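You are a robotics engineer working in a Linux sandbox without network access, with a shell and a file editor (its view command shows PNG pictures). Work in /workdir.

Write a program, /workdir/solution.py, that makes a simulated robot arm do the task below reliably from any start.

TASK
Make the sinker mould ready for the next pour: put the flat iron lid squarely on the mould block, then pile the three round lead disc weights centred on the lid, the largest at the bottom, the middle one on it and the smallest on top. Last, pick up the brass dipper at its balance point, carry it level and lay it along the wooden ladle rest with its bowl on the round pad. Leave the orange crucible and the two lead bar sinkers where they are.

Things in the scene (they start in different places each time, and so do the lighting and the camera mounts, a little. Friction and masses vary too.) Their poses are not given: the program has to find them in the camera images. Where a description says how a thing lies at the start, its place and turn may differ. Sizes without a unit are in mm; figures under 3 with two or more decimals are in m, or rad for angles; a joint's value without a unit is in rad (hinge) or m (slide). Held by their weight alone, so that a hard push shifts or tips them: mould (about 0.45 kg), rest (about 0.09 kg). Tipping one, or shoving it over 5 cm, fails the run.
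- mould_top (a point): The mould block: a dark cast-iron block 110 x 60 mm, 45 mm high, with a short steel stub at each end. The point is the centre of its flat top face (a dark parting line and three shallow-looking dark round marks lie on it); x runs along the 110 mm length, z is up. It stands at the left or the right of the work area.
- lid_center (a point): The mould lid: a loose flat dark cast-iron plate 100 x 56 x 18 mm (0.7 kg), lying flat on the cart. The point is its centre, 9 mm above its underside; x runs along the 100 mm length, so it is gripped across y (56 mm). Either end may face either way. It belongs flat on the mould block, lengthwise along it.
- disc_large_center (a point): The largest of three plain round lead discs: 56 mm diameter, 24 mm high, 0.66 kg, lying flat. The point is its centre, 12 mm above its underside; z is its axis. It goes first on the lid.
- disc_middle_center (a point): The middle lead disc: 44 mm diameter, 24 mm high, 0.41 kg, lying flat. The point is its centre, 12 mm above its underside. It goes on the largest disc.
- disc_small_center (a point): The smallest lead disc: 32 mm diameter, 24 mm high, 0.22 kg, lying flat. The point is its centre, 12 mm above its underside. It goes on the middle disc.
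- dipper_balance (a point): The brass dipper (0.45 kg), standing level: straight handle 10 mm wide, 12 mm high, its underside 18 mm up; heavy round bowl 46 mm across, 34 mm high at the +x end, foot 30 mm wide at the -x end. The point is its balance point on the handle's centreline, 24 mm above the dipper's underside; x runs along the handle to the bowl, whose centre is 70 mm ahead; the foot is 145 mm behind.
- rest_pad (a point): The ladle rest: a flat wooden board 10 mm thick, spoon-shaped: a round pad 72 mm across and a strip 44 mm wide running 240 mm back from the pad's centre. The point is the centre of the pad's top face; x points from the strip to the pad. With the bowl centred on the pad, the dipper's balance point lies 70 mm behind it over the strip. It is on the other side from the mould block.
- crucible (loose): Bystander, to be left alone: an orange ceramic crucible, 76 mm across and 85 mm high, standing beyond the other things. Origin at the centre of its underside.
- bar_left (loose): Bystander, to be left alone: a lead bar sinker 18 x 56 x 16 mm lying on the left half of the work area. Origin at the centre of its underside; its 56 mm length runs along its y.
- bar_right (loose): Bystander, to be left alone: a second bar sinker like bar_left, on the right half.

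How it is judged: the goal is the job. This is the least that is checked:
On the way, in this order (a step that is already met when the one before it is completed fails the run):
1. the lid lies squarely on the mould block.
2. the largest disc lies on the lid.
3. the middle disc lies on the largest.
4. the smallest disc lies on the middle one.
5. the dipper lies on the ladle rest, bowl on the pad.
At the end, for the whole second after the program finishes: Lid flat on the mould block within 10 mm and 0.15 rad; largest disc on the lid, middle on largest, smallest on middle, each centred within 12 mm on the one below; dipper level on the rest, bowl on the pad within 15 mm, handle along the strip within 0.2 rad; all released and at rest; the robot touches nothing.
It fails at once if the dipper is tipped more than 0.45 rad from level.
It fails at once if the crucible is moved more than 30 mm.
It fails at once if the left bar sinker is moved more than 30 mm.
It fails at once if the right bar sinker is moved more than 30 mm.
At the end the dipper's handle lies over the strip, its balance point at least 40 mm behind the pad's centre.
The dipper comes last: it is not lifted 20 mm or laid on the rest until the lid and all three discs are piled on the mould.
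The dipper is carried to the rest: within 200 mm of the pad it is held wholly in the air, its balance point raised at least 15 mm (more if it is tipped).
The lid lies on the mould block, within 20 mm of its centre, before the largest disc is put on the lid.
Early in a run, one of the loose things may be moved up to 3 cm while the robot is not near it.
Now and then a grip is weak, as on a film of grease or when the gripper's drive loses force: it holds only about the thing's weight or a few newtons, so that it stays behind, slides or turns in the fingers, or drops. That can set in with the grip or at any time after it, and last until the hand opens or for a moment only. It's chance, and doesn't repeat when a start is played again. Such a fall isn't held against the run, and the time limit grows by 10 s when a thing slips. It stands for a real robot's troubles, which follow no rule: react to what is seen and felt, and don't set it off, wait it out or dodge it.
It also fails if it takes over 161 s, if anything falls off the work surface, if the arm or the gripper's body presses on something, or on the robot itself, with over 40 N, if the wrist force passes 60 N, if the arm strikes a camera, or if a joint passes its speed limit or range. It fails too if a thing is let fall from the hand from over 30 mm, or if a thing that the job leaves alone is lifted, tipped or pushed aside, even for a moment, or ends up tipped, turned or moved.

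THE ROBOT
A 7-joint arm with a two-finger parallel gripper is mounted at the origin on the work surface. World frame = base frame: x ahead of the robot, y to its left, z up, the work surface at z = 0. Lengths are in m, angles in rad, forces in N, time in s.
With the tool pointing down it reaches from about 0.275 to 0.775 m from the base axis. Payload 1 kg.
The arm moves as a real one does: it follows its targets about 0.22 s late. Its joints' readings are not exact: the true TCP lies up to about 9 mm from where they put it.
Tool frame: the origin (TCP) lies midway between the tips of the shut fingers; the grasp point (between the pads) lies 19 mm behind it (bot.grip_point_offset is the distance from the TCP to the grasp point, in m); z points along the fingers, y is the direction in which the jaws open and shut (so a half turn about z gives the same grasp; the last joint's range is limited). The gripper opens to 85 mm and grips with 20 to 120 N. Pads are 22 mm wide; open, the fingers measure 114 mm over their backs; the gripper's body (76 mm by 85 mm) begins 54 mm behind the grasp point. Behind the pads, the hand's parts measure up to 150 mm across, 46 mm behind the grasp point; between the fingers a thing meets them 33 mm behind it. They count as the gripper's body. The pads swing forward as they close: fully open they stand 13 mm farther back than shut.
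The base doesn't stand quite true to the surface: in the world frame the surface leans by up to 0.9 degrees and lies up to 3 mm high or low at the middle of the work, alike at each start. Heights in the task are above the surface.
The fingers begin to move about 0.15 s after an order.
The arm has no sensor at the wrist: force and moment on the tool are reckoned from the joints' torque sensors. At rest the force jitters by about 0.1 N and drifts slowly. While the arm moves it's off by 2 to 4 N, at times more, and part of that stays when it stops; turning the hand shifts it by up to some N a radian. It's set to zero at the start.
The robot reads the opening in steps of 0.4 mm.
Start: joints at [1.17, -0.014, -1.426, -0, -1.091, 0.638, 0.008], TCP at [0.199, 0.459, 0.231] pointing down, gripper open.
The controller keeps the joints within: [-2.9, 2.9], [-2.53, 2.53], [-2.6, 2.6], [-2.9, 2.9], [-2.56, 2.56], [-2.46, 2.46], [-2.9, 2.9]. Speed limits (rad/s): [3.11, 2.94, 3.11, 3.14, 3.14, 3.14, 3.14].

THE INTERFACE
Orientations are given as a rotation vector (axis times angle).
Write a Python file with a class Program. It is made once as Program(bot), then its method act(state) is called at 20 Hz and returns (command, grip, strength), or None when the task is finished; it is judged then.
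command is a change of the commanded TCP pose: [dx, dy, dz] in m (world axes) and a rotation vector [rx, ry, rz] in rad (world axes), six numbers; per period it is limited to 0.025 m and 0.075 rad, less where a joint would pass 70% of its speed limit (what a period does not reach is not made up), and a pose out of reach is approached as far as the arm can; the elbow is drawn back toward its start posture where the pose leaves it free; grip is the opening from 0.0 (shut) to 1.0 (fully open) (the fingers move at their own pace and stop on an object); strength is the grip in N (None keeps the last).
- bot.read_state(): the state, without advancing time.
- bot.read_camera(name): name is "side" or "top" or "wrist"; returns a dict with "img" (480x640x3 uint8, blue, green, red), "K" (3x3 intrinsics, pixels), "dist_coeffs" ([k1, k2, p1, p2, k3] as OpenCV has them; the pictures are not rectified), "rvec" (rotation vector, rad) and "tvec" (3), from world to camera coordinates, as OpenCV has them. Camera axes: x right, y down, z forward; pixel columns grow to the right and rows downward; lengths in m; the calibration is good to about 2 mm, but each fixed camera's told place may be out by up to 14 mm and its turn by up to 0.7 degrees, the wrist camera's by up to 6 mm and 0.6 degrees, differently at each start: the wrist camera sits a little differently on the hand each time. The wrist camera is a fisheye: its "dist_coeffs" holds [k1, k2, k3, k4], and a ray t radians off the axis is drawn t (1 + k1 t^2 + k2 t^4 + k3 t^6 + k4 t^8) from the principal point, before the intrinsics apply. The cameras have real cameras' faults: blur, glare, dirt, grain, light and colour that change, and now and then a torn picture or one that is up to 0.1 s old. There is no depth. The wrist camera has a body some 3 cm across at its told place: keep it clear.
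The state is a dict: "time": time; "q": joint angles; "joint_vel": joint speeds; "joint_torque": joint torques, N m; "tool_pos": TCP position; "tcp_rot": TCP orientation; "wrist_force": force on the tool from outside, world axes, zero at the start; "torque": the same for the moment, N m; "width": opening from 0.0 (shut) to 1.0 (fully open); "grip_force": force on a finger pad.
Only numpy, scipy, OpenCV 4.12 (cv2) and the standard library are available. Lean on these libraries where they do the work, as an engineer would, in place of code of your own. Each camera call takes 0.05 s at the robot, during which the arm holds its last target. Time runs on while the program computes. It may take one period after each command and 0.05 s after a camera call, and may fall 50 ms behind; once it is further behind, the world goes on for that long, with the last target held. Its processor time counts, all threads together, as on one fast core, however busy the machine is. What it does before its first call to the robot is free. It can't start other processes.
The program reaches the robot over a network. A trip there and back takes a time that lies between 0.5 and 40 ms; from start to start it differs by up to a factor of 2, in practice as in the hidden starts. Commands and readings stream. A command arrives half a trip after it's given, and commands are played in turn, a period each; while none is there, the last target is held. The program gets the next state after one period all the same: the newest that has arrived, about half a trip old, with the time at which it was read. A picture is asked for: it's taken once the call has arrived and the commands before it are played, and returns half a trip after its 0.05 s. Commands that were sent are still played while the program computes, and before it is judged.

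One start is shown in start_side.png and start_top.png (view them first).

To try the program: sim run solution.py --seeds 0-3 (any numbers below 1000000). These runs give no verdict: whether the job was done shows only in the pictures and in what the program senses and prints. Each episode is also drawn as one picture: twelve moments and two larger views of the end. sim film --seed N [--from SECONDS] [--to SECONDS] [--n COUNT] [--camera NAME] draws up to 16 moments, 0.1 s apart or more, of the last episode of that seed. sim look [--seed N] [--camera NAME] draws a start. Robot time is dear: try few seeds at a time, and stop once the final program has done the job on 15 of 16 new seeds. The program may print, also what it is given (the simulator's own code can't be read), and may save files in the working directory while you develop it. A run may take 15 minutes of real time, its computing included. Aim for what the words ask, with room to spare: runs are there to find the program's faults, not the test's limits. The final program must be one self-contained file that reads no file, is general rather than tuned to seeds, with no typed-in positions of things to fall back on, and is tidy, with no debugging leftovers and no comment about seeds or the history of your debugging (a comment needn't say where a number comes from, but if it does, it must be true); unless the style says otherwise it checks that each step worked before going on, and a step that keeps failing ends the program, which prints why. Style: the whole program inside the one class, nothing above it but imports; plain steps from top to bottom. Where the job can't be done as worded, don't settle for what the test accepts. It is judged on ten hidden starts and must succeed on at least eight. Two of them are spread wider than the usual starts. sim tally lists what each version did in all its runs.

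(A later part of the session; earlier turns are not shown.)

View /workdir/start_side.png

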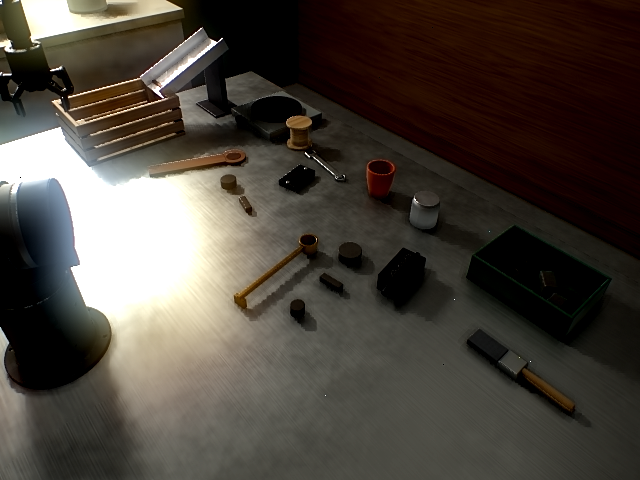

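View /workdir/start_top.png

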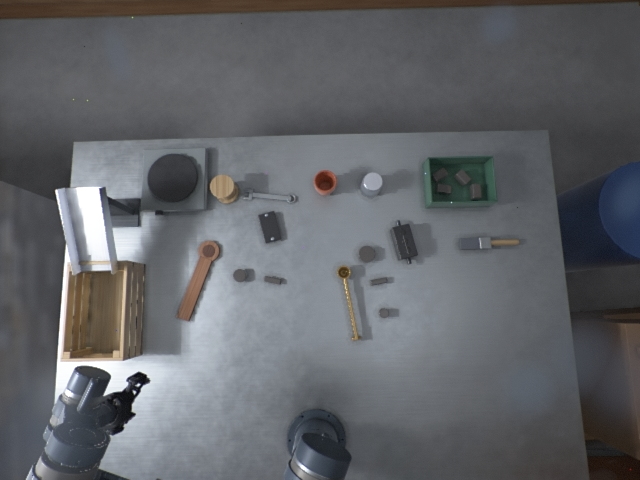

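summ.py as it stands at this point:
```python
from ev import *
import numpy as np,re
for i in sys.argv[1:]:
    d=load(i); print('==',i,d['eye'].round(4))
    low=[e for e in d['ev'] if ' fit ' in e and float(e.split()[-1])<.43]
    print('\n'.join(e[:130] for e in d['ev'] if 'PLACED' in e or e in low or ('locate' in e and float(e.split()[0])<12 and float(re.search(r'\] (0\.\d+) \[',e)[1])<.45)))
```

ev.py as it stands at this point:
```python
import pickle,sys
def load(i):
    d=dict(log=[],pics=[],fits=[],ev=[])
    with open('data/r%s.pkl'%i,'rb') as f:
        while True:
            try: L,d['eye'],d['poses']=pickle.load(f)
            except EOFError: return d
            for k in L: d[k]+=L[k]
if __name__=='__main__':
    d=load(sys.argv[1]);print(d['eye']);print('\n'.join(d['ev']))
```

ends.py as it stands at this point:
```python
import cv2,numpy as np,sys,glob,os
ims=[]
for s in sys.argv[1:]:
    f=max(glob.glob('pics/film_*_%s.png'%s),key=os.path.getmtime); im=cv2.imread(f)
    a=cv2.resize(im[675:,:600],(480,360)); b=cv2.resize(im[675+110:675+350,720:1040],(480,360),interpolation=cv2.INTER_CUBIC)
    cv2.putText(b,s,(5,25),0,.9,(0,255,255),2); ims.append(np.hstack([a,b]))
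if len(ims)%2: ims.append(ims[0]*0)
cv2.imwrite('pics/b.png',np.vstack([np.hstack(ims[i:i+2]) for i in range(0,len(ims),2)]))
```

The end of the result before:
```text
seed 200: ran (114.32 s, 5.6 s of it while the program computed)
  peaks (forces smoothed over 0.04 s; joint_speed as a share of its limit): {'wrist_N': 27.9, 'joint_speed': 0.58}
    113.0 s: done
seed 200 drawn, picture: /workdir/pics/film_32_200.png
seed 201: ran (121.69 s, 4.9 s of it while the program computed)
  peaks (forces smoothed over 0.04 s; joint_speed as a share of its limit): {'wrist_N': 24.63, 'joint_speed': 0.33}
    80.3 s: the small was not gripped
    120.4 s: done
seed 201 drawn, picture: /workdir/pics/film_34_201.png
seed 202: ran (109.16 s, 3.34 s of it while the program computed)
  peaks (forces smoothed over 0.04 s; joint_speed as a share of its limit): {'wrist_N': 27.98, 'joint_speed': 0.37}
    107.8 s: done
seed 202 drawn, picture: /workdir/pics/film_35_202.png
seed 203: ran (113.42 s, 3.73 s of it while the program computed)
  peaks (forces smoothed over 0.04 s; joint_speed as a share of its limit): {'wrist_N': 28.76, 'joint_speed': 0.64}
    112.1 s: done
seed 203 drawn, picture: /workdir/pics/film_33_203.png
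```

```bash
cd /workdir && python3 summ.py 200 201 202 203; python3 ev.py 201 | awk '$1>68 && $1<92' | cut -c1-170; python3 ends.py 200 201 202 203
```

View /workdir/pics/b.png

```text
== 200 [ 0.0005  0.0004 -0.0065]
8.97 fit small [0, 1, 2, 3, 4] [ 0.5387 -0.1094  0.004   0.    ] d [-0.0053  0.0082  0.0012  0.    ] 0.07
8.97 fit small [0, 1, 2, 3, 4] [ 0.574  -0.1137  0.0023 -0.0001] d [-0.018   0.0039 -0.0005 -0.    ] 0.23
8.97 fit small [0, 1, 2, 3, 4] [ 0.5585 -0.138   0.0023 -0.0001] d [-0.0095  0.0036 -0.0005 -0.    ] 0.19
8.97 fit small [0, 1, 2, 3, 4] [ 0.5688 -0.1035  0.0088  0.0002] d [ 0.0008 -0.0099  0.006   0.0002] 0.12
8.97 fit large [0, 1, 2, 3, 4] [ 0.5096 -0.226   0.0002 -0.0004] d [-0.0007  0.0216 -0.0026 -0.0002] 0.41
8.97 fit first bar [0, 1, 2, 3, 4] [0.5324 0.1122 0.003  1.4575] d [-0.0015  0.0117  0.0002 -0.1051] 0.26
8.97 fit first bar [0, 1, 2, 3, 4] [0.537  0.1572 0.0014 1.4386] d [ 0.0027  0.0088 -0.0014 -0.1241] 0.19
8.97 fit first bar [0, 1, 2, 3, 4] [0.5572 0.1287 0.0025 1.5877] d [-0.0009  0.0044 -0.0003  0.025 ] 0.08
8.97 fit first bar [0, 1, 2, 3, 4] [0.5131 0.1179 0.0018 1.5367] d [ 0.0031 -0.0068 -0.001  -0.0259] 0.12
8.97 locate second bar [0, 1, 2, 3, 4] [ 0.5939 -0.2179 -0.0024 -1.3383] 0.37 [0.32, 0.23, 0.19]
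8.97 fit mould [0, 1, 2, 3, 4] [ 0.5403  0.241   0.0113 -0.3446] d [ 0.009  -0.0034  0.0097 -0.0034] 0.27
8.97 fit mould [0, 1, 2, 3, 4] [ 0.5497  0.2379  0.0108 -0.3498] d [ 0.0109 -0.0038  0.0092 -0.0086] 0.41
8.97 fit mould [0, 1, 2, 3, 4] [ 0.5625  0.233   0.0114 -0.342 ] d [-0.0065  0.002   0.0098 -0.0008] 0.34
8.97 fit mould [0, 1, 2, 3, 4] [ 0.5678  0.2309  0.0112 -0.3342] d [-0.0087  0.0026  0.0096  0.0071] 0.26
8.97 fit mould [0, 1, 2, 3, 4] [ 0.5489  0.2156  0.0062 -0.323 ] d [0.003  0.0019 0.0046 0.0183] 0.3
8.97 fit mould [0, 1, 2, 3, 4] [ 0.547   0.2162  0.0056 -0.3206] d [-0.0016 -0.0051  0.0041  0.0206] 0.29
8.97 fit mould [0, 1, 2, 3, 4] [ 0.5487  0.2295 -0.0085 -0.3324] d [-0.0025  0.0007 -0.0101  0.0088] 0.38
8.97 fit mould [0, 1, 2, 3, 4] [ 0.5576  0.2494  0.0023 -0.3248] d [-0.0044 -0.0095  0.0007  0.0165] 0.4
8.97 locate second bar [0, 1, 2, 3, 4] [ 0.5937 -0.2179 -0.0019 -1.3401] 0.37 [0.33, 0.19, 0.16]
8.97 fit middle [0, 1, 2, 3, 4] [0.4283 0.0994 0.0031 0.0001] d [ 0.0237 -0.0006  0.0008  0.0001] 0.42
8.97 fit middle [0, 1, 2, 3, 4] [ 0.419   0.0864  0.0009 -0.    ] d [-0.0096  0.0104 -0.0014 -0.0001] 0.18
8.97 fit middle [0, 1, 2, 3, 4] [ 0.4227  0.1289  0.001  -0.0001] d [-0.0059  0.0049 -0.0013 -0.0001] 0.19
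8.97 locate second bar [0, 1, 2, 3, 4] [ 0.5935 -0.2179 -0.0014 -1.3339] 0.37 [0.34, 0.29, 0.23]
8.97 fit second bar [0, 1, 2, 3, 4] [ 0.5921 -0.2169  0.0007 -1.4432] d [ 0.0043 -0.0223 -0.0021 -0.1093] 0.38
8.97 fit second bar [0, 1, 2, 3, 4] [ 0.5917 -0.2173  0.0012 -1.3988] d [ 0.002  -0.015  -0.0016 -0.0649] 0.36
8.97 fit second bar [0, 1, 2, 3, 4] [ 0.5932 -0.218  -0.0008 -1.353 ] d [ 0.0016 -0.0078 -0.0036 -0.0192] 0.38
8.97 fit second bar [0, 1, 2, 3, 4] [ 0.5929 -0.2183 -0.0005 -1.345 ] d [-0.0024  0.0074 -0.0033 -0.0111] 0.37
8.97 fit second bar [0, 1, 2, 3, 4] [ 0.5918 -0.2187  0.0004 -1.3613] d [-0.0054  0.0148 -0.0024 -0.0274] 0.36
8.97 fit second bar [0, 1, 2, 3, 4] [ 0.5951 -0.2394  0.0041 -1.3669] d [-0.004   0.0019  0.0013 -0.033 ] 0.15
8.97 fit second bar [0, 1, 2, 3, 4] [ 0.5757 -0.23    0.0047 -1.3022] d [ 0.0056 -0.0064  0.0019  0.0317] 0.15
8.97 fit second bar [0, 1, 2, 3, 4] [ 0.5892 -0.2202  0.0004 -1.322 ] d [ 0.0113  0.0015 -0.0024  0.0119] 0.3
8.97 fit second bar [0, 1, 2, 3, 4] [ 0.5915 -0.218   0.0006 -1.386 ] d [ 0.0059  0.0018 -0.0021 -0.0521] 0.36
8.97 fit second bar [0, 1, 2, 3, 4] [ 0.5982 -0.2159  0.0002 -1.2633] d [-0.003   0.0001 -0.0026  0.0706] 0.35
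8.97 fit second bar [0, 1, 2, 3, 4] [ 0.5983 -0.2159  0.0001 -1.26  ] d [-0.0107 -0.0017 -0.0026  0.0739] 0.36
8.97 fit second bar [0, 1, 2, 3, 4] [ 0.6076 -0.2124  0.0032 -1.4853] d [-0.0092 -0.0001  0.0004 -0.1514] 0.13
14.84 fit second bar [5] [ 0.5979 -0.2159  0.0016 -1.2784] d [0.0047 0.002  0.     0.0747] 0.42
14.84 fit second bar [5] [ 0.5897 -0.1929  0.0016 -1.2135] d [-0.0005  0.0003  0.      0.0286] 0.17
14.84 fit second bar [5] [ 0.5955 -0.2087  0.0016 -1.2419] d [ 0.0027 -0.0079 -0.      0.0001] 0.25
14.84 fit second bar [5] [ 0.6023 -0.2301  0.0016 -1.2807] d [-0.0008  0.0009 -0.     -0.0386] 0.22
14.84 fit second bar [5] [ 0.6047 -0.2385  0.0016 -1.2912] d [-0.001   0.0001 -0.     -0.0491] 0.17
14.84 fit second bar [5] [ 0.5734 -0.2226  0.0016 -1.2505] d [-0.0019  0.001  -0.     -0.0084] 0.13
14.84 fit second bar [5] [ 0.5817 -0.2234  0.0016 -1.2366] d [-0.0011 -0.0023  0.      0.0055] 0.13
14.84 fit second bar [5] [ 0.5979 -0.2161  0.0016 -1.2574] d [ 0.0075  0.0023  0.     -0.0154] 0.42
14.84 fit second bar [5] [ 0.6174 -0.2074  0.0016 -1.263 ] d [ 0.0043  0.0033  0.     -0.0209] 0.04
14.84 fit second bar [5] [ 0.6175 -0.2073  0.0016 -1.2618] d [-0.0032  0.0008  0.     -0.0197] 0.04
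16.99 fit middle [6] [0.4168 0.1001 0.0025 0.0002] d [ 0.0099 -0.0015  0.      0.    ] 0.09
16.99 fit middle [6] [0.4415 0.1003 0.0025 0.0001] d [-0.0054 -0.0013 -0.     -0.    ] 0.07
16.99 fit middle [6] [0.4484 0.1025 0.0025 0.0001] d [-0.0065  0.0009 -0.     -0.    ] 0.07
16.99 fit middle [6] [0.4309 0.083  0.0025 0.0002] d [-0.0001  0.0054 -0.     -0.    ] 0.09
16.99 fit middle [6] [0.4292 0.0898 0.0025 0.0002] d [-0.0018  0.0042  0.      0.    ] 0.08
16.99 fit middle [6] [0.4307 0.1038 0.0025 0.0002] d [-0.0002 -0.0138  0.      0.    ] 0.38
16.99 fit middle [6] [0.432  0.1188 0.0025 0.0001] d [ 0.001  -0.0068 -0.     -0.    ] 0.07
19.46 fit lid [7] [0.6692 0.1275 0.0045 1.2705] d [0.0018 0.0057 0.     0.0032] 0.33
19.46 fit lid [7] [0.6714 0.1346 0.0045 1.2695] d [0.0016 0.0052 0.     0.0022] 0.38
19.46 fit lid [7] [0.6728 0.139  0.0045 1.2696] d [0.0006 0.002  0.     0.0024] 0.42
19.46 fit lid [7] [0.6779 0.1557 0.0045 1.2691] d [-0.0014 -0.0043  0.      0.0018] 0.31
19.46 fit lid [7] [0.682  0.1687 0.0045 1.2732] d [0.0003 0.0011 0.     0.0059] 0.22
19.46 fit lid [7] [0.6962 0.1387 0.0045 1.2608] d [-0.0012  0.0012 -0.     -0.0065] 0.16
19.46 fit lid [7] [0.6879 0.1412 0.0045 1.2462] d [-0.0019  0.0013 -0.     -0.0211] 0.16
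19.46 fit lid [7] [0.6617 0.1487 0.0045 1.2757] d [ 0.0024 -0.0007 -0.      0.0085] 0.16
19.46 fit lid [7] [0.6535 0.1525 0.0045 1.2635] d [ 0.0018  0.0006 -0.     -0.0037] 0.17
19.46 fit mould [7] [0.5432 0.2239 0.0043 0.0532] d [ 0.0069  0.0011 -0.     -0.091 ] 0.22
19.46 fit mould [7] [0.5456 0.225  0.0043 0.137 ] d [ 0.0014  0.001  -0.     -0.0072] 0.19
19.46 fit mould [7] [0.5583 0.2265 0.0043 0.1297] d [ 0.0062  0.0014  0.     -0.0145] 0.26
19.46 fit mould [7] [0.5601 0.2261 0.0043 0.1452] d [-0.0078 -0.0012 -0.      0.001 ] 0.26
19.46 fit mould [7] [0.57   0.2266 0.0043 0.1413] d [-0.0059 -0.0019 -0.     -0.0029] 0.22
19.46 fit mould [7] [0.5841 0.2314 0.0043 0.0147] d [ 0.0003  0.0017  0.     -0.1295] 0.2
19.46 fit mould [7] [0.5657 0.2062 0.0043 0.0772] d [ 0.0023  0.0037 -0.     -0.067 ] 0.14
19.46 fit mould [7] [0.5597 0.213  0.0043 0.1399] d [-0.0027  0.0025 -0.     -0.0044] 0.19
19.46 fit mould [7] [0.5613 0.2234 0.0043 0.1777] d [ 0.0002  0.0051 -0.      0.0335] 0.25
19.46 fit mould [7] [0.5586 0.2373 0.0043 0.1537] d [-0.0003  0.0031  0.      0.0095] 0.23
19.46 fit mould [7] [0.5548 0.2411 0.0043 0.1719] d [-0.0029 -0.001  -0.      0.0277] 0.27
19.46 fit mould [7] [0.5539 0.25   0.0043 0.0887] d [-0.0027 -0.      0.     -0.0555] 0.23
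21.02 PLACED lid False [ 0.1226 -0.0986 -0.0452  1.5858]
28.28 fit mould [9] [ 0.5394  0.2506  0.0043 -0.3155] d [ 0.0043 -0.0013 -0.     -0.005 ] 0.29
28.28 fit mould [9] [ 0.5394  0.2506  0.0043 -0.315 ] d [-0.0034  0.0011 -0.     -0.0046] 0.29
28.28 fit mould [9] [ 0.5707  0.2405  0.0043 -0.3081] d [-0.0026  0.0008 -0.      0.0023] 0.33
28.28 fit mould [9] [ 0.5742  0.2394  0.0043 -0.3058] d [-0.0066  0.0021 -0.      0.0046] 0.28
28.28 fit mould [9] [ 0.548   0.2285  0.0043 -0.3588] d [-0.0027  0.0067 -0.     -0.0483] 0.23
28.28 fit mould [9] [ 0.5484  0.2284  0.0043 -0.3563] d [-0.0047 -0.0009  0.     -0.0458] 0.22
28.28 fit mould [9] [ 0.5619  0.2564  0.0043 -0.3057] d [-0.001  -0.0035  0.      0.0047] 0.23
28.28 fit mould [9] [ 0.5623  0.2662  0.0043 -0.2671] d [-0.003  -0.0012  0.      0.0434] 0.13
35.91 fit lid [10, 11] [ 0.5388  0.2506  0.0485 -0.3133] d [ 0.0038 -0.0013 -0.0018 -0.0047] 0.26
35.91 fit lid [10, 11] [ 0.5437  0.249   0.0487 -0.3111] d [ 0.0011 -0.0004 -0.0017 -0.0026] 0.28
35.91 fit lid [10, 11] [ 0.569   0.2409  0.049  -0.3099] d [-0.0041  0.0012 -0.0013 -0.0014] 0.37
35.91 fit lid [10, 11] [ 0.5813  0.2368  0.0487 -0.3152] d [ 0.0006 -0.0004 -0.0017 -0.0066] 0.26
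35.91 fit lid [10, 11] [ 0.5522  0.2198  0.0502 -0.2276] d [ 0.0017 -0.0018 -0.0002  0.081 ] 0.3
35.91 fit lid [10, 11] [ 0.5518  0.2245  0.0512 -0.3032] d [-0.0011 -0.0048  0.0008  0.0053] 0.27
35.91 fit lid [10, 11] [ 0.5617  0.2562  0.0506 -0.3069] d [-0.001  -0.0036  0.0002  0.0016] 0.22
35.91 fit lid [10, 11] [ 0.5648  0.2664  0.0505 -0.3052] d [-0.0002 -0.001   0.0002  0.0033] 0.18
35.91 PLACED lid True [-0.0002 -0.0001 -0.0005  0.0023]
38.27 fit small [12] [ 0.5657 -0.1193  0.0021 -0.    ] d [-0.0022 -0.0017 -0.     -0.    ] 0.35
38.27 fit small [12] [ 0.5375 -0.1107  0.0021  0.    ] d [-0.0042  0.0086  0.      0.    ] 0.1
38.27 fit small [12] [ 0.5629 -0.1215  0.0021  0.    ] d [ 0.0132 -0.0022 -0.      0.    ] 0.25
38.27 fit small [12] [ 0.5657 -0.1193  0.0021  0.    ] d [ 0.008  0.    -0.     0.   ] 0.35
38.27 fit small [12] [ 0.5657 -0.1193  0.0021 -0.    ] d [-0.008 -0.    -0.    -0.   ] 0.35
38.27 fit small [12] [ 0.5712 -0.12    0.0021 -0.    ] d [-0.0105 -0.0007 -0.     -0.    ] 0.1
38.27 fit small [12] [ 0.593  -0.1203  0.0021  0.    ] d [ 0.0033 -0.0009  0.      0.    ] 0.06
38.27 fit small [12] [ 0.5613 -0.1468  0.0021 -0.    ] d [-0.0044 -0.0035 -0.     -0.    ] 0.06
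38.27 fit small [12] [ 0.5569 -0.1357  0.0021 -0.    ] d [-0.0088 -0.0004 -0.     -0.0001] 0.26
38.27 fit small [12] [ 0.5657 -0.1194  0.0021  0.    ] d [ 0.     0.008 -0.     0.   ] 0.35
38.27 fit small [12] [ 0.5657 -0.1193  0.0021 -0.    ] d [ 0.     -0.0079 -0.     -0.    ] 0.35
38.27 fit small [12] [ 0.57   -0.1021  0.0021  0.    ] d [0.0043 0.0012 0.     0.    ] 0.15
38.27 fit small [12] [ 0.5701 -0.1021  0.0021  0.    ] d [ 0.0044 -0.0067  0.      0.    ] 0.15
38.27 fit second bar [12] [ 0.5986 -0.2166  0.0016 -1.2662] d [ 0.0007 -0.0006 -0.      0.0121] 0.27
38.27 fit second bar [12] [ 0.5907 -0.1929  0.0016 -1.2301] d [-0.0006  0.0009 -0.      0.0277] 0.14
38.27 fit second bar [12] [ 0.593  -0.1995  0.0016 -1.24  ] d [-0.0007  0.0019  0.      0.0179] 0.17
38.27 fit second bar [12] [ 0.5986 -0.2166  0.0016 -1.2596] d [ 0.0024 -0.0076 -0.     -0.0018] 0.28
38.27 fit second bar [12] [ 0.5987 -0.2168  0.0016 -1.2607] d [-0.0024  0.0075 -0.     -0.0029] 0.28
38.27 fit second bar [12] [ 0.603  -0.2321  0.0016 -1.3166] d [-0.0006 -0.0002 -0.     -0.0587] 0.17
38.27 fit second bar [12] [ 0.6046 -0.2391  0.0016 -1.3336] d [-0.0015  0.0003 -0.     -0.0757] 0.13
38.27 fit second bar [12] [ 0.5768 -0.2285  0.0016 -1.2597] d [ 0.001  -0.0044 -0.     -0.0019] 0.15
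38.27 fit second bar [12] [ 0.5888 -0.2194  0.0016 -1.2875] d [ 0.0054  0.0022  0.     -0.0297] 0.21
38.27 fit second bar [12] [ 0.589  -0.2197  0.0016 -1.2868] d [-0.0021 -0.0006 -0.     -0.0289] 0.21
38.27 fit second bar [12] [ 0.5987 -0.2166  0.0016 -1.2599] d [-0.0076 -0.0024 -0.     -0.002 ] 0.28
38.27 fit second bar [12] [ 0.6066 -0.2124  0.0016 -1.2402] d [-0.0073 -0.0007 -0.      0.0177] 0.14
38.27 fit second bar [12] [ 0.6252 -0.2069  0.0016 -1.2369] d [0.0036 0.0023 0.     0.0209] 0.03
39.90 fit large [12, 13] [ 0.489  -0.2254  0.0019 -0.0003] d [ 0.0015 -0.0029  0.0001  0.    ] 0.05
39.90 fit large [12, 13] [ 0.5003 -0.2217  0.0018 -0.0004] d [ 0.0048  0.0008 -0.     -0.    ] 0.11
39.90 fit large [12, 13] [ 0.5295 -0.2218  0.0018 -0.0004] d [-0.006   0.0008 -0.0001 -0.0001] 0.07
39.90 fit large [12, 13] [ 0.5066 -0.2353  0.0016 -0.0006] d [-0.0049  0.0113 -0.0002 -0.0003] 0.15
39.90 fit large [12, 13] [ 0.5066 -0.234   0.0019 -0.0004] d [-0.0049  0.0045 -0.      0.    ] 0.14
39.90 fit large [12, 13] [ 0.5114 -0.2157  0.0016 -0.0006] d [-0.0002 -0.0092 -0.0002 -0.0002] 0.15
39.90 fit large [12, 13] [ 0.5118 -0.207   0.0019 -0.0003] d [ 0.0003 -0.0085  0.0001  0.    ] 0.09
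39.90 PLACED large False [-0.0461 -0.4672 -0.0652  0.3077]
55.02 fit large [15, 16] [ 0.5604  0.2461  0.0673 -0.3114] d [-0.0002  0.0001  0.0004  0.0002] 0.38
55.02 fit large [15, 16] [0.5381 0.2498 0.0668 0.0001] d [ 0.0005  0.0004 -0.0001 -0.0005] 0.16
55.02 fit large [15, 16] [0.5499 0.2483 0.0669 0.0006] d [ 0.0043 -0.0012  0.      0.0001] 0.26
55.02 fit large [15, 16] [0.5539 0.2479 0.0669 0.0006] d [ 0.0003 -0.0015 -0.      0.0001] 0.28
55.02 fit large [15, 16] [0.5684 0.2476 0.0669 0.0007] d [-0.0012 -0.0018  0.      0.0001] 0.23
55.02 fit large [15, 16] [0.5785 0.2486 0.0669 0.0005] d [ 0.0008 -0.0009 -0.     -0.0001] 0.16
55.02 fit large [15, 16] [0.5861 0.2498 0.0669 0.0004] d [ 0.0005  0.0003 -0.     -0.0001] 0.14
55.02 fit large [15, 16] [0.5607 0.2279 0.0669 0.0005] d [-0.0009  0.0025  0.     -0.    ] 0.15
55.02 fit large [15, 16] [0.562  0.2363 0.067  0.0007] d [0.0004 0.0029 0.0001 0.0001] 0.22
55.02 fit large [15, 16] [0.5598 0.2439 0.0669 0.0005] d [-0.0018  0.0025  0.     -0.    ] 0.37
55.02 fit large [15, 16] [0.5633 0.2578 0.067  0.0011] d [0.0017 0.0003 0.0001 0.0006] 0.14
55.02 fit large [15, 16] [0.5631 0.2602 0.067  0.001 ] d [ 0.0015 -0.0052  0.0001  0.0004] 0.14
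55.02 fit large [15, 16] [0.5615 0.2733 0.0669 0.0006] d [-0.0001 -0.0002  0.      0.0001] 0.08
55.02 PLACED large True [0.0013 0.0037 0.0001 0.3117]
56.88 fit middle [17] [0.4132 0.1001 0.0025 0.0003] d [ 0.0064 -0.0014  0.      0.    ] 0.08
56.88 fit middle [17] [0.4496 0.1027 0.0025 0.0002] d [-0.0051  0.0012 -0.     -0.    ] 0.05
56.88 fit middle [17] [0.4307 0.086  0.0025 0.0002] d [-0.0001  0.0085 -0.     -0.    ] 0.08
56.88 fit middle [17] [0.4256 0.0955 0.0025 0.0002] d [-0.0052  0.01   -0.     -0.    ] 0.23
56.88 fit middle [17] [0.4312 0.1192 0.0025 0.0002] d [ 0.0004 -0.0063 -0.     -0.    ] 0.06
56.88 fit first bar [17] [ 0.5356  0.1442  0.0034 -1.6911] d [-0.0005 -0.0067  0.     -0.0468] 0.22
56.88 fit first bar [17] [ 0.5356  0.1444  0.0034 -1.6876] d [ 0.0001  0.0015  0.     -0.0433] 0.22
56.88 fit first bar [17] [ 0.5326  0.1109  0.0034 -1.6005] d [-0.0006 -0.0001  0.      0.0438] 0.21
56.88 fit first bar [17] [ 0.5326  0.1104  0.0034 -1.5991] d [-0.      0.0074  0.      0.0452] 0.21
56.88 fit first bar [17] [ 0.5175  0.1273  0.0034 -1.6998] d [ 0.0071 -0.0015  0.     -0.0555] 0.17
56.88 fit first bar [17] [ 0.5174  0.1273  0.0034 -1.6973] d [-0.001  -0.0009 -0.     -0.053 ] 0.17
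56.88 fit first bar [17] [ 0.5511  0.127   0.0034 -1.6049] d [ 0.0008  0.0012 -0.      0.0394] 0.17
56.88 fit first bar [17] [ 0.5512  0.1276  0.0034 -1.6051] d [-0.0071  0.0024 -0.      0.0392] 0.17
58.53 fit middle [17, 18] [0.4165 0.1019 0.0082 0.0001] d [ 0.0103  0.001  -0.0001 -0.    ] 0.09
58.53 fit middle [17, 18] [0.4478 0.1026 0.0083 0.0001] d [-0.0064  0.0017 -0.     -0.    ] 0.05
58.53 fit middle [17, 18] [0.4235 0.0876 0.0082 0.0001] d [-0.0068  0.0107 -0.0001 -0.0001] 0.16
< truncated lines 157-465 >
....36
15.93 fit lid [5, 6] [ 0.4366  0.2465  0.005  -0.8843] d [-0.0017 -0.0001 -0.     -0.0383] 0.18
15.93 fit lid [5, 6] [ 0.4425  0.2514  0.0047 -0.8466] d [-0.0017 -0.0005 -0.0004 -0.0006] 0.21
15.93 PLACED lid False [-0.0672 -0.1887 -0.0483 -0.5826]
22.69 fit mould [7] [ 0.4623  0.4365  0.0082 -0.2715] d [-0.0064  0.0019 -0.0001 -0.0056] 0.3
22.69 fit mould [7] [ 0.4765  0.4325  0.0082 -0.2675] d [ 0.0001 -0.     -0.0001 -0.0016] 0.27
22.69 fit mould [7] [ 0.5043  0.4251  0.0082 -0.26  ] d [-0.003   0.001  -0.0001  0.0059] 0.32
22.69 fit mould [7] [ 0.5167  0.4218  0.0082 -0.2631] d [ 0.0017 -0.0002 -0.0001  0.0028] 0.24
22.69 fit mould [7] [ 0.4841  0.4048  0.0083 -0.2798] d [-0.0014 -0.0004  0.     -0.0139] 0.2
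22.69 fit mould [7] [ 0.4865  0.4119  0.0082 -0.3011] d [-0.0011 -0.0009 -0.     -0.0352] 0.18
22.69 fit mould [7] [ 0.4893  0.4215  0.0083 -0.3189] d [-0.0005  0.0009 -0.     -0.053 ] 0.21
22.69 fit mould [7] [ 0.4951  0.4407  0.0083 -0.2878] d [-0.0009 -0.0031 -0.     -0.0219] 0.26
22.69 fit mould [7] [ 0.4979  0.4508  0.0083 -0.2375] d [-0.0002 -0.0007 -0.      0.0284] 0.13
30.44 fit lid [8, 9] [ 0.4643  0.4344  0.0519 -0.248 ] d [-0.0037  0.0003 -0.001   0.0077] 0.23
30.44 fit lid [8, 9] [ 0.4798  0.4296  0.0534 -0.2562] d [ 0.004  -0.0025  0.0006 -0.0005] 0.3
30.44 fit lid [8, 9] [ 0.5023  0.4242  0.0521 -0.2526] d [-0.0044  0.0002 -0.0008  0.0031] 0.37
30.44 fit lid [8, 9] [ 0.5167  0.421   0.052  -0.2412] d [ 0.0022 -0.0009 -0.0009  0.0145] 0.24
30.44 fit lid [8, 9] [ 0.4867  0.4068  0.053  -0.2809] d [ 0.0015  0.002   0.0001 -0.0252] 0.27
30.44 fit lid [8, 9] [ 0.4868  0.4072  0.0534 -0.2762] d [-0.0005 -0.0054  0.0005 -0.0205] 0.27
30.44 fit lid [8, 9] [ 0.497   0.4389  0.053  -0.2573] d [ 0.0017 -0.0046  0.0001 -0.0016] 0.31
30.44 fit lid [8, 9] [ 0.5001  0.4505  0.0532 -0.2429] d [ 0.0027 -0.0008  0.0003  0.0128] 0.16
30.44 PLACED lid True [-0.0006 -0.0002 -0.0017  0.0092]
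33.35 fit first bar [10] [ 0.5255 -0.1192  0.0018 -1.4317] d [-0.0018  0.0056  0.      0.0012] 0.23
33.35 fit first bar [10] [ 0.5305 -0.1481  0.0018 -1.3901] d [ 0.002  -0.0154 -0.      0.0429] 0.38
33.35 fit first bar [10] [ 0.5305 -0.1485  0.0018 -1.4148] d [ 0.0009 -0.0078 -0.      0.0182] 0.39
33.35 fit first bar [10] [ 0.5326 -0.1548  0.0018 -1.4612] d [ 0.0008  0.0018 -0.     -0.0283] 0.41
33.35 fit first bar [10] [ 0.5328 -0.1552  0.0018 -1.4357] d [-0.0001  0.0093 -0.     -0.0027] 0.4
33.35 fit first bar [10] [ 0.535  -0.1747  0.0018 -1.4244] d [ 0.001  -0.0023 -0.      0.0085] 0.27
33.35 fit first bar [10] [ 0.5104 -0.1528  0.0018 -1.4509] d [ 0.0035 -0.0009 -0.     -0.018 ] 0.12
33.35 fit first bar [10] [ 0.5098 -0.1492  0.0018 -1.4738] d [-0.005   0.0016  0.     -0.0408] 0.12
33.35 fit first bar [10] [ 0.5305 -0.1484  0.0018 -1.4065] d [ 0.0077  0.0013 -0.      0.0264] 0.38
33.35 fit first bar [10] [ 0.5307 -0.1485  0.0018 -1.4159] d [-0.0079 -0.001  -0.      0.0171] 0.4
33.35 fit first bar [10] [ 0.5508 -0.1419  0.0018 -1.4349] d [ 0.0042  0.0045  0.     -0.002 ] 0.12
33.35 fit first bar [10] [ 0.5508 -0.1419  0.0018 -1.4368] d [-0.0036  0.0034  0.     -0.0038] 0.12
35.03 PLACED large False [ 0.0981 -0.6843 -0.0684  0.2565]
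43.95 fit lid [12] [ 0.4749  0.4317  0.0515 -0.2451] d [ 0.0054 -0.0014 -0.0001 -0.0027] 0.27
43.95 fit lid [12] [ 0.4762  0.4313  0.0515 -0.2436] d [-0.001   0.0002 -0.     -0.0012] 0.28
43.95 fit lid [12] [ 0.5027  0.4248  0.0515 -0.2466] d [ 0.0021 -0.0007 -0.     -0.0042] 0.37
43.95 fit lid [12] [ 0.5026  0.4248  0.0515 -0.2465] d [-0.0057  0.0013 -0.     -0.0041] 0.37
43.95 fit lid [12] [ 0.5166  0.4212  0.0515 -0.2497] d [ 0.0006 -0.0004 -0.     -0.0073] 0.22
43.95 fit lid [12] [ 0.4873  0.4072  0.0515 -0.2534] d [ 0.0003  0.0032  0.     -0.0111] 0.16
43.95 fit lid [12] [ 0.4873  0.4072  0.0515 -0.2535] d [-0.0016 -0.0046  0.     -0.0112] 0.16
43.95 fit lid [12] [ 0.49    0.4175  0.0515 -0.2673] d [-0.0009 -0.0021  0.     -0.0249] 0.15
43.95 fit lid [12] [ 0.4964  0.4402  0.0515 -0.2642] d [-0.0002 -0.0026 -0.     -0.0219] 0.14
43.95 fit lid [12] [ 0.4993  0.4504  0.0515 -0.2778] d [ 0.0008 -0.0002  0.     -0.0355] 0.13
51.13 fit large [13, 14] [0.4728 0.4286 0.0694 0.0016] d [ 0.0024 -0.0016 -0.0001 -0.0004] 0.15
51.13 fit large [13, 14] [0.4844 0.4305 0.0696 0.0026] d [0.006  0.0003 0.0001 0.0006] 0.36
51.13 fit large [13, 14] [0.4985 0.4288 0.0697 0.0027] d [-0.0039 -0.0015  0.0002  0.0008] 0.34
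51.13 fit large [13, 14] [0.5105 0.4285 0.0695 0.0021] d [ 0.0001 -0.0018  0.0001  0.0001] 0.2
51.13 fit large [13, 14] [0.5175 0.4303 0.0694 0.0016] d [-0.0009 -0.     -0.0001 -0.0004] 0.2
51.13 fit large [13, 14] [0.4928 0.4066 0.0695 0.002 ] d [-0.0016  0.0004  0.      0.    ] 0.18
51.13 fit large [13, 14] [0.4935 0.4129 0.0696 0.0023] d [-0.001  -0.0014  0.0001  0.0003] 0.24
51.13 fit large [13, 14] [0.4927 0.425  0.0695 0.0017] d [-0.0017  0.0027 -0.     -0.0002] 0.4
51.13 fit large [13, 14] [0.4941 0.4402 0.0694 0.0018] d [-0.0003 -0.0061 -0.0001 -0.0002] 0.22
51.13 fit large [13, 14] [0.4928 0.4471 0.0695 0.0019] d [-0.0016 -0.0071  0.     -0.    ] 0.16
51.13 PLACED large True [0.0013 0.0023 0.0007 0.0004]
53.84 fit middle [15] [ 0.4719 -0.068   0.0029  0.0002] d [ 0.0047  0.0033 -0.      0.    ] 0.11
53.84 fit middle [15] [ 0.4727 -0.0677  0.0029  0.0002] d [-0.0026  0.0037 -0.     -0.    ] 0.11
53.84 fit middle [15] [ 0.5059 -0.0694  0.0029  0.0002] d [-0.0013  0.002   0.      0.    ] 0.11
53.84 fit middle [15] [ 0.5102 -0.0719  0.0029  0.0002] d [-0.005  -0.0005  0.      0.    ] 0.09
53.84 fit middle [15] [ 0.4873 -0.1017  0.0029  0.0001] d [-0.0039 -0.0063 -0.     -0.0001] 0.16
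53.84 fit middle [15] [ 0.4949 -0.0474  0.0029  0.0002] d [0.0036 0.     0.     0.    ] 0.06
53.84 fit dipper [15] [ 0.4997 -0.0148  0.0037 -0.0046] d [0.0029 0.0003 0.     0.0054] 0.34
53.84 fit dipper [15] [ 0.4736 -0.0349  0.0037  0.0026] d [ 0.0011  0.004  -0.      0.0126] 0.03
53.84 fit dipper [15] [ 0.4728 -0.0169  0.0037  0.0171] d [ 0.0002  0.014  -0.      0.0271] 0.34
53.84 fit dipper [15] [0.4676 0.0093 0.0037 0.06  ] d [-0.0055  0.0002 -0.      0.07  ] 0.03
53.84 fit first bar [15] [ 0.5303 -0.1327  0.0018 -1.4815] d [ 0.0006 -0.0046  0.     -0.0155] 0.22
53.84 fit first bar [15] [ 0.5305 -0.1353  0.0018 -1.4741] d [-0.      0.0008 -0.     -0.0082] 0.23
53.84 fit first bar [15] [ 0.5332 -0.1605  0.0018 -1.4587] d [ 0.0001 -0.0006 -0.      0.0072] 0.36
53.84 fit first bar [15] [ 0.5331 -0.1605  0.0018 -1.4612] d [-0.0008  0.0073 -0.      0.0047] 0.37
53.84 fit first bar [15] [ 0.5332 -0.1605  0.0018 -1.4646] d [-0.0016  0.0153 -0.      0.0013] 0.34
53.84 fit first bar [15] [ 0.5096 -0.1553  0.0018 -1.468 ] d [ 0.0012 -0.0008 -0.     -0.002 ] 0.12
53.84 fit first bar [15] [ 0.5097 -0.1554  0.0018 -1.467 ] d [-0.0067 -0.0018 -0.     -0.0011] 0.12
53.84 fit first bar [15] [ 0.5523 -0.1509  0.0018 -1.375 ] d [ 0.0041 -0.0006  0.      0.0909] 0.08
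53.84 fit first bar [15] [ 0.5565 -0.1523  0.0018 -1.4683] d [ 0.0004 -0.0029  0.     -0.0024] 0.04
55.47 fit middle [15, 16] [ 0.4686 -0.0652  0.0045  0.0001] d [ 0.0013  0.0075 -0.0003 -0.0003] 0.11
55.47 fit middle [15, 16] [ 0.4757 -0.0673  0.0049  0.0004] d [0.0004 0.0054 0.0001 0.    ] 0.12
55.47 fit middle [15, 16] [ 0.5095 -0.068   0.0047  0.0002] d [-0.0057  0.0047 -0.0002 -0.0002] 0.11
55.47 fit middle [15, 16] [ 0.4904 -0.0937  0.0047  0.0003] d [-0.0009  0.003  -0.0002 -0.0001] 0.11
55.47 fit middle [15, 16] [ 0.4905 -0.0835  0.0049  0.0004] d [-0.0007  0.0052 -0.      0.    ] 0.17
55.47 fit middle [15, 16] [ 0.4908 -0.0509  0.0048  0.0004] d [-0.0005 -0.0022 -0.     -0.    ] 0.07
55.47 PLACED middle False [-0.0016 -0.4989 -0.0889  0.2431]
63.78 fit lid [17] [ 0.493   0.4283  0.0515 -0.254 ] d [ 0.0002  0.001   0.     -0.0116] 0.42
63.78 fit lid [17] [ 0.4754  0.4317  0.0514 -0.2546] d [ 0.0057 -0.0027 -0.     -0.0006] 0.34
63.78 fit lid [17] [ 0.4776  0.4308  0.0514 -0.2548] d [ 0.     -0.0015 -0.     -0.0007] 0.32
63.78 fit lid [17] [ 0.493   0.4285  0.0515 -0.2564] d [ 0.0077 -0.0018  0.     -0.0023] 0.41
63.78 fit lid [17] [ 0.5025  0.4249  0.0514 -0.2368] d [ 0.0018 -0.0013 -0.      0.0173] 0.35
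63.78 fit lid [17] [ 0.5027  0.4249  0.0515 -0.2331] d [-0.0058  0.0006 -0.      0.021 ] 0.34
63.78 fit lid [17] [ 0.5141  0.4221  0.0514 -0.2264] d [-0.0021 -0.0001 -0.      0.0277] 0.19
63.78 fit lid [17] [ 0.4874  0.4072  0.0515 -0.2556] d [ 0.0004  0.0022 -0.     -0.0016] 0.19
63.78 fit lid [17] [ 0.4874  0.411   0.0515 -0.3475] d [-0.0016 -0.0018  0.     -0.0935] 0.21
63.78 fit lid [17] [ 0.4971  0.4418  0.0515 -0.2761] d [ 0.     -0.002   0.     -0.0221] 0.18
63.78 fit lid [17] [ 0.4994  0.45    0.0515 -0.282 ] d [ 0.0004 -0.0015 -0.     -0.0279] 0.14
70.77 fit middle [18, 19] [0.4704 0.4333 0.0941 0.0006] d [-0.0001  0.0017 -0.     -0.0001] 0.14
70.77 fit middle [18, 19] [0.4833 0.4294 0.094  0.0004] d [ 0.0047 -0.0022 -0.0002 -0.0003] 0.3
70.77 fit middle [18, 19] [0.501  0.4315 0.094  0.0004] d [-0.0015 -0.0002 -0.0001 -0.0004] 0.27
70.77 fit middle [18, 19] [0.5081 0.4303 0.0941 0.0007] d [-0.0024 -0.0014 -0.     -0.0001] 0.24
70.77 fit middle [18, 19] [0.5166 0.4311 0.0941 0.0007] d [-0.0019 -0.0006 -0.     -0.    ] 0.18
70.77 fit middle [18, 19] [0.4951 0.4083 0.0942 0.0008] d [0.0005 0.0006 0.     0.    ] 0.26
70.77 fit middle [18, 19] [0.4928 0.4173 0.094  0.0001] d [-0.0018  0.0017 -0.0002 -0.0006] 0.29
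70.77 fit middle [18, 19] [0.4929 0.4242 0.0941 0.0006] d [-0.0016  0.0006 -0.     -0.0001] 0.38
70.77 fit middle [18, 19] [0.4945 0.4361 0.0941 0.0004] d [-0.0001 -0.0035 -0.0001 -0.0003] 0.35
70.77 fit middle [18, 19] [0.496  0.4409 0.0942 0.0011] d [ 0.0015 -0.0067  0.0001  0.0003] 0.24
70.77 fit middle [18, 19] [0.494  0.4576 0.0942 0.0008] d [-0.0005  0.002   0.      0.0001] 0.14
70.77 PLACED middle True [ 0.0009  0.0029  0.0004 -1.1239]
74.41 PLACED small False [ 0.1403 -0.3314 -0.1126  0.2541]
82.32 fit lid [22] [ 0.4758  0.4234  0.0515 -0.0762] d [ 0.0073 -0.0024 -0.      0.045 ] 0.3
82.32 fit lid [22] [ 0.4767  0.4228  0.0515 -0.0633] d [ 0.0002 -0.002  -0.      0.0579] 0.29
82.32 fit lid [22] [ 0.4921  0.4229  0.0515 -0.1199] d [ 0.0077 -0.0009 -0.      0.0013] 0.42
82.32 fit lid [22] [ 0.5037  0.425   0.0515 -0.2261] d [ 0.0034  0.0031  0.     -0.1049] 0.38
82.32 fit lid [22] [ 0.5041  0.4213  0.0515 -0.1292] d [-0.0041  0.0004 -0.     -0.008 ] 0.31
82.32 fit lid [22] [ 0.5141  0.4198  0.0515 -0.0981] d [-0.0021 -0.0002 -0.      0.0231] 0.23
82.32 fit lid [22] [ 0.4886  0.4013  0.0515 -0.1201] d [-0.0009  0.0022 -0.      0.0011] 0.22
82.32 fit lid [22] [ 0.4886  0.4014  0.0515 -0.1208] d [-0.0018 -0.0056 -0.      0.0004] 0.23
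82.32 fit lid [22] [ 0.4913  0.4205  0.0515 -0.0575] d [-0.      0.0056  0.      0.0637] 0.4
82.32 fit lid [22] [ 0.4928  0.4344  0.0515 -0.13  ] d [-0.0015 -0.0043 -0.     -0.0088] 0.33
82.32 fit lid [22] [ 0.4968  0.4444  0.0515 -0.163 ] d [ 0.0016 -0.0022  0.     -0.0418] 0.2
89.60 PLACED small True [0.0004 0.0031 0.0005 0.0005]
95.83 fit dipper [27] [ 0.4603 -0.0151  0.0037 -0.0059] d [0.0108 0.0003 0.     0.0077] 0.38
95.83 fit dipper [27] [ 0.4963 -0.0154  0.0037 -0.0077] d [-0.0012  0.0006  0.      0.0058] 0.36
95.83 fit dipper [27] [ 0.4739 -0.0432  0.0037 -0.0259] d [ 0.0007 -0.0035  0.     -0.0123] 0.02
95.83 fit dipper [27] [ 0.4745  0.0064  0.0037 -0.0032] d [ 0.0006 -0.0019 -0.      0.0103] 0.03
97.48 fit dipper [27, 28] [ 0.4573 -0.0153  0.0014 -0.0073] d [0.0082 0.0002 0.     0.0065] 0.35
97.48 fit dipper [27, 28] [ 0.4954 -0.0156  0.0015 -0.0076] d [-0.0017  0.0005  0.0001  0.0061] 0.33
97.48 fit dipper [27, 28] [ 0.4733 -0.0399  0.0016 -0.0198] d [ 0.0005 -0.0001  0.0001 -0.006 ] 0.03
97.48 fit dipper [27, 28] [ 0.4746  0.0025  0.0016 -0.031 ] d [ 0.0011 -0.0057  0.0001 -0.0172] 0.03
97.48 PLACED dipper False [ 0.0681  0.3081 -0.0087  0.0447]
112.12 PLACED dipper True [ 0.0001  0.0015  0.0001 -0.0144]
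69.12 fit middle [19, 20] [0.5549 0.3963 0.0923 0.0748] d [-0.001  -0.0005  0.0007  0.0002] 0.53
69.12 locate middle [19, 20] [0.5542 0.3959 0.0922 0.0019] 0.53 [0.51, 0.51, 0.45]
69.12 fit middle [19, 20] [0.5303 0.3971 0.0916 0.0018] d [ 0.0001  0.0012 -0.     -0.0001] 0.16
69.12 fit middle [19, 20] [0.5374 0.3967 0.0915 0.0017] d [-0.0007  0.0008 -0.0001 -0.0002] 0.23
69.12 fit middle [19, 20] [0.5485 0.3969 0.0916 0.0021] d [0.0023 0.001  0.     0.0002] 0.29
69.12 fit middle [19, 20] [0.5613 0.3977 0.0918 0.0024] d [-0.0009  0.0018  0.0002  0.0005] 0.32
69.12 fit middle [19, 20] [0.5713 0.3947 0.0915 0.0015] d [ 0.0011 -0.0013 -0.0001 -0.0004] 0.38
69.12 fit middle [19, 20] [0.5759 0.3948 0.0914 0.0014] d [-0.0023 -0.0012 -0.0002 -0.0005] 0.35
69.12 fit middle [19, 20] [0.5564 0.3738 0.0916 0.002 ] d [0.0022 0.0019 0.     0.0001] 0.26
69.12 fit middle [19, 20] [0.5553 0.3816 0.0916 0.002 ] d [0.0011 0.0017 0.     0.0001] 0.27
69.12 fit middle [19, 20] [0.5564 0.3902 0.0918 0.0025] d [0.0022 0.0023 0.0002 0.0006] 0.41
69.12 fit middle [19, 20] [0.5533 0.4032 0.0917 0.0022] d [-0.0008 -0.0007  0.0001  0.0004] 0.26
69.12 fit middle [19, 20] [0.5558 0.4081 0.0917 0.0022] d [ 0.0017 -0.0038  0.0001  0.0003] 0.32
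69.12 fit middle [19, 20] [0.5522 0.4163 0.0914 0.0014] d [-0.0019 -0.0036 -0.0002 -0.0005] 0.21
69.12 PLACED middle True [-0.0009  0.0001  0.0007  0.0008]
69.12 grasp small [ 0.654  -0.1147  0.0079] -0.0 0.056
71.53 fit small [21] [ 0.655  -0.1116  0.0026 -0.0001] d [ 0.001   0.0031 -0.     -0.    ] 0.81
71.53 fit dipper [21] [ 0.6136 -0.0021  0.0025 -0.2706] d [ 0.0038  0.003  -0.     -0.0056] 0.71
71.53 fit second bar [21] [ 0.578  -0.1133  0.002  -1.537 ] d [ 0.001   0.002  -0.      0.0156] 0.69
71.53 grasp small [ 0.655  -0.1116  0.0079] -0.0 0.056
73.08 fit small [21, 22] [ 0.655  -0.1115  0.0036 -0.0001] d [-0.      0.0001  0.001   0.    ] 0.63
73.08 PLACED small False [ 0.0992 -0.5077 -0.1128 -0.0741]
73.08 grasp small [ 0.655  -0.1115  0.0089] -0.0 0.056
75.83 lower to 0.0089 False [ 0.6549 -0.1115  0.009 ] [ 2.8 -1.8  2.3]
76.43 fingers 30.9 mm 20.3 N [ 3.6 -2.   2.2]
79.08 lower to 0.0089 False [ 0.655  -0.1113  0.0093] [ 3.9 -0.2  4.7]
79.53 fingers 40.0 mm 0.0 N [3.6 0.4 3.8]
80.28 grasp small [ 0.655  -0.1115  0.0089] -0.0 0.056
81.84 fit small [23] [ 0.6543 -0.114   0.0036 -0.0001] d [-0.0007 -0.0024 -0.     -0.    ] 0.81
81.84 fit dipper [23] [ 0.6136 -0.0018  0.0025 -0.2696] d [ 0.      0.0003 -0.      0.0011] 0.73
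81.84 fit second bar [23] [ 0.5779 -0.1134  0.002  -1.5327] d [-0.0001 -0.     -0.      0.0043] 0.62
81.84 grasp small [ 0.6543 -0.114   0.0089] 0.0 0.056
83.45 fit small [23, 24] [ 0.6542 -0.1139  0.0035 -0.0001] d [-0.0001  0.0001 -0.0001  0.    ] 0.65
83.45 PLACED small False [ 0.0984 -0.51   -0.1129 -0.0741]
83.45 grasp small [ 0.6542 -0.1139  0.0088] 0.0 0.056
86.20 lower to 0.0088 False [ 0.6542 -0.1139  0.009 ] [2.1 1.4 1.5]
86.80 fingers 30.9 mm 20.3 N [2.  2.4 8.2]
91.80 fit lid [25] [0.5561 0.3959 0.0492 0.0762] d [ 0.0003 -0.0002  0.0001  0.0022] 0.62
```

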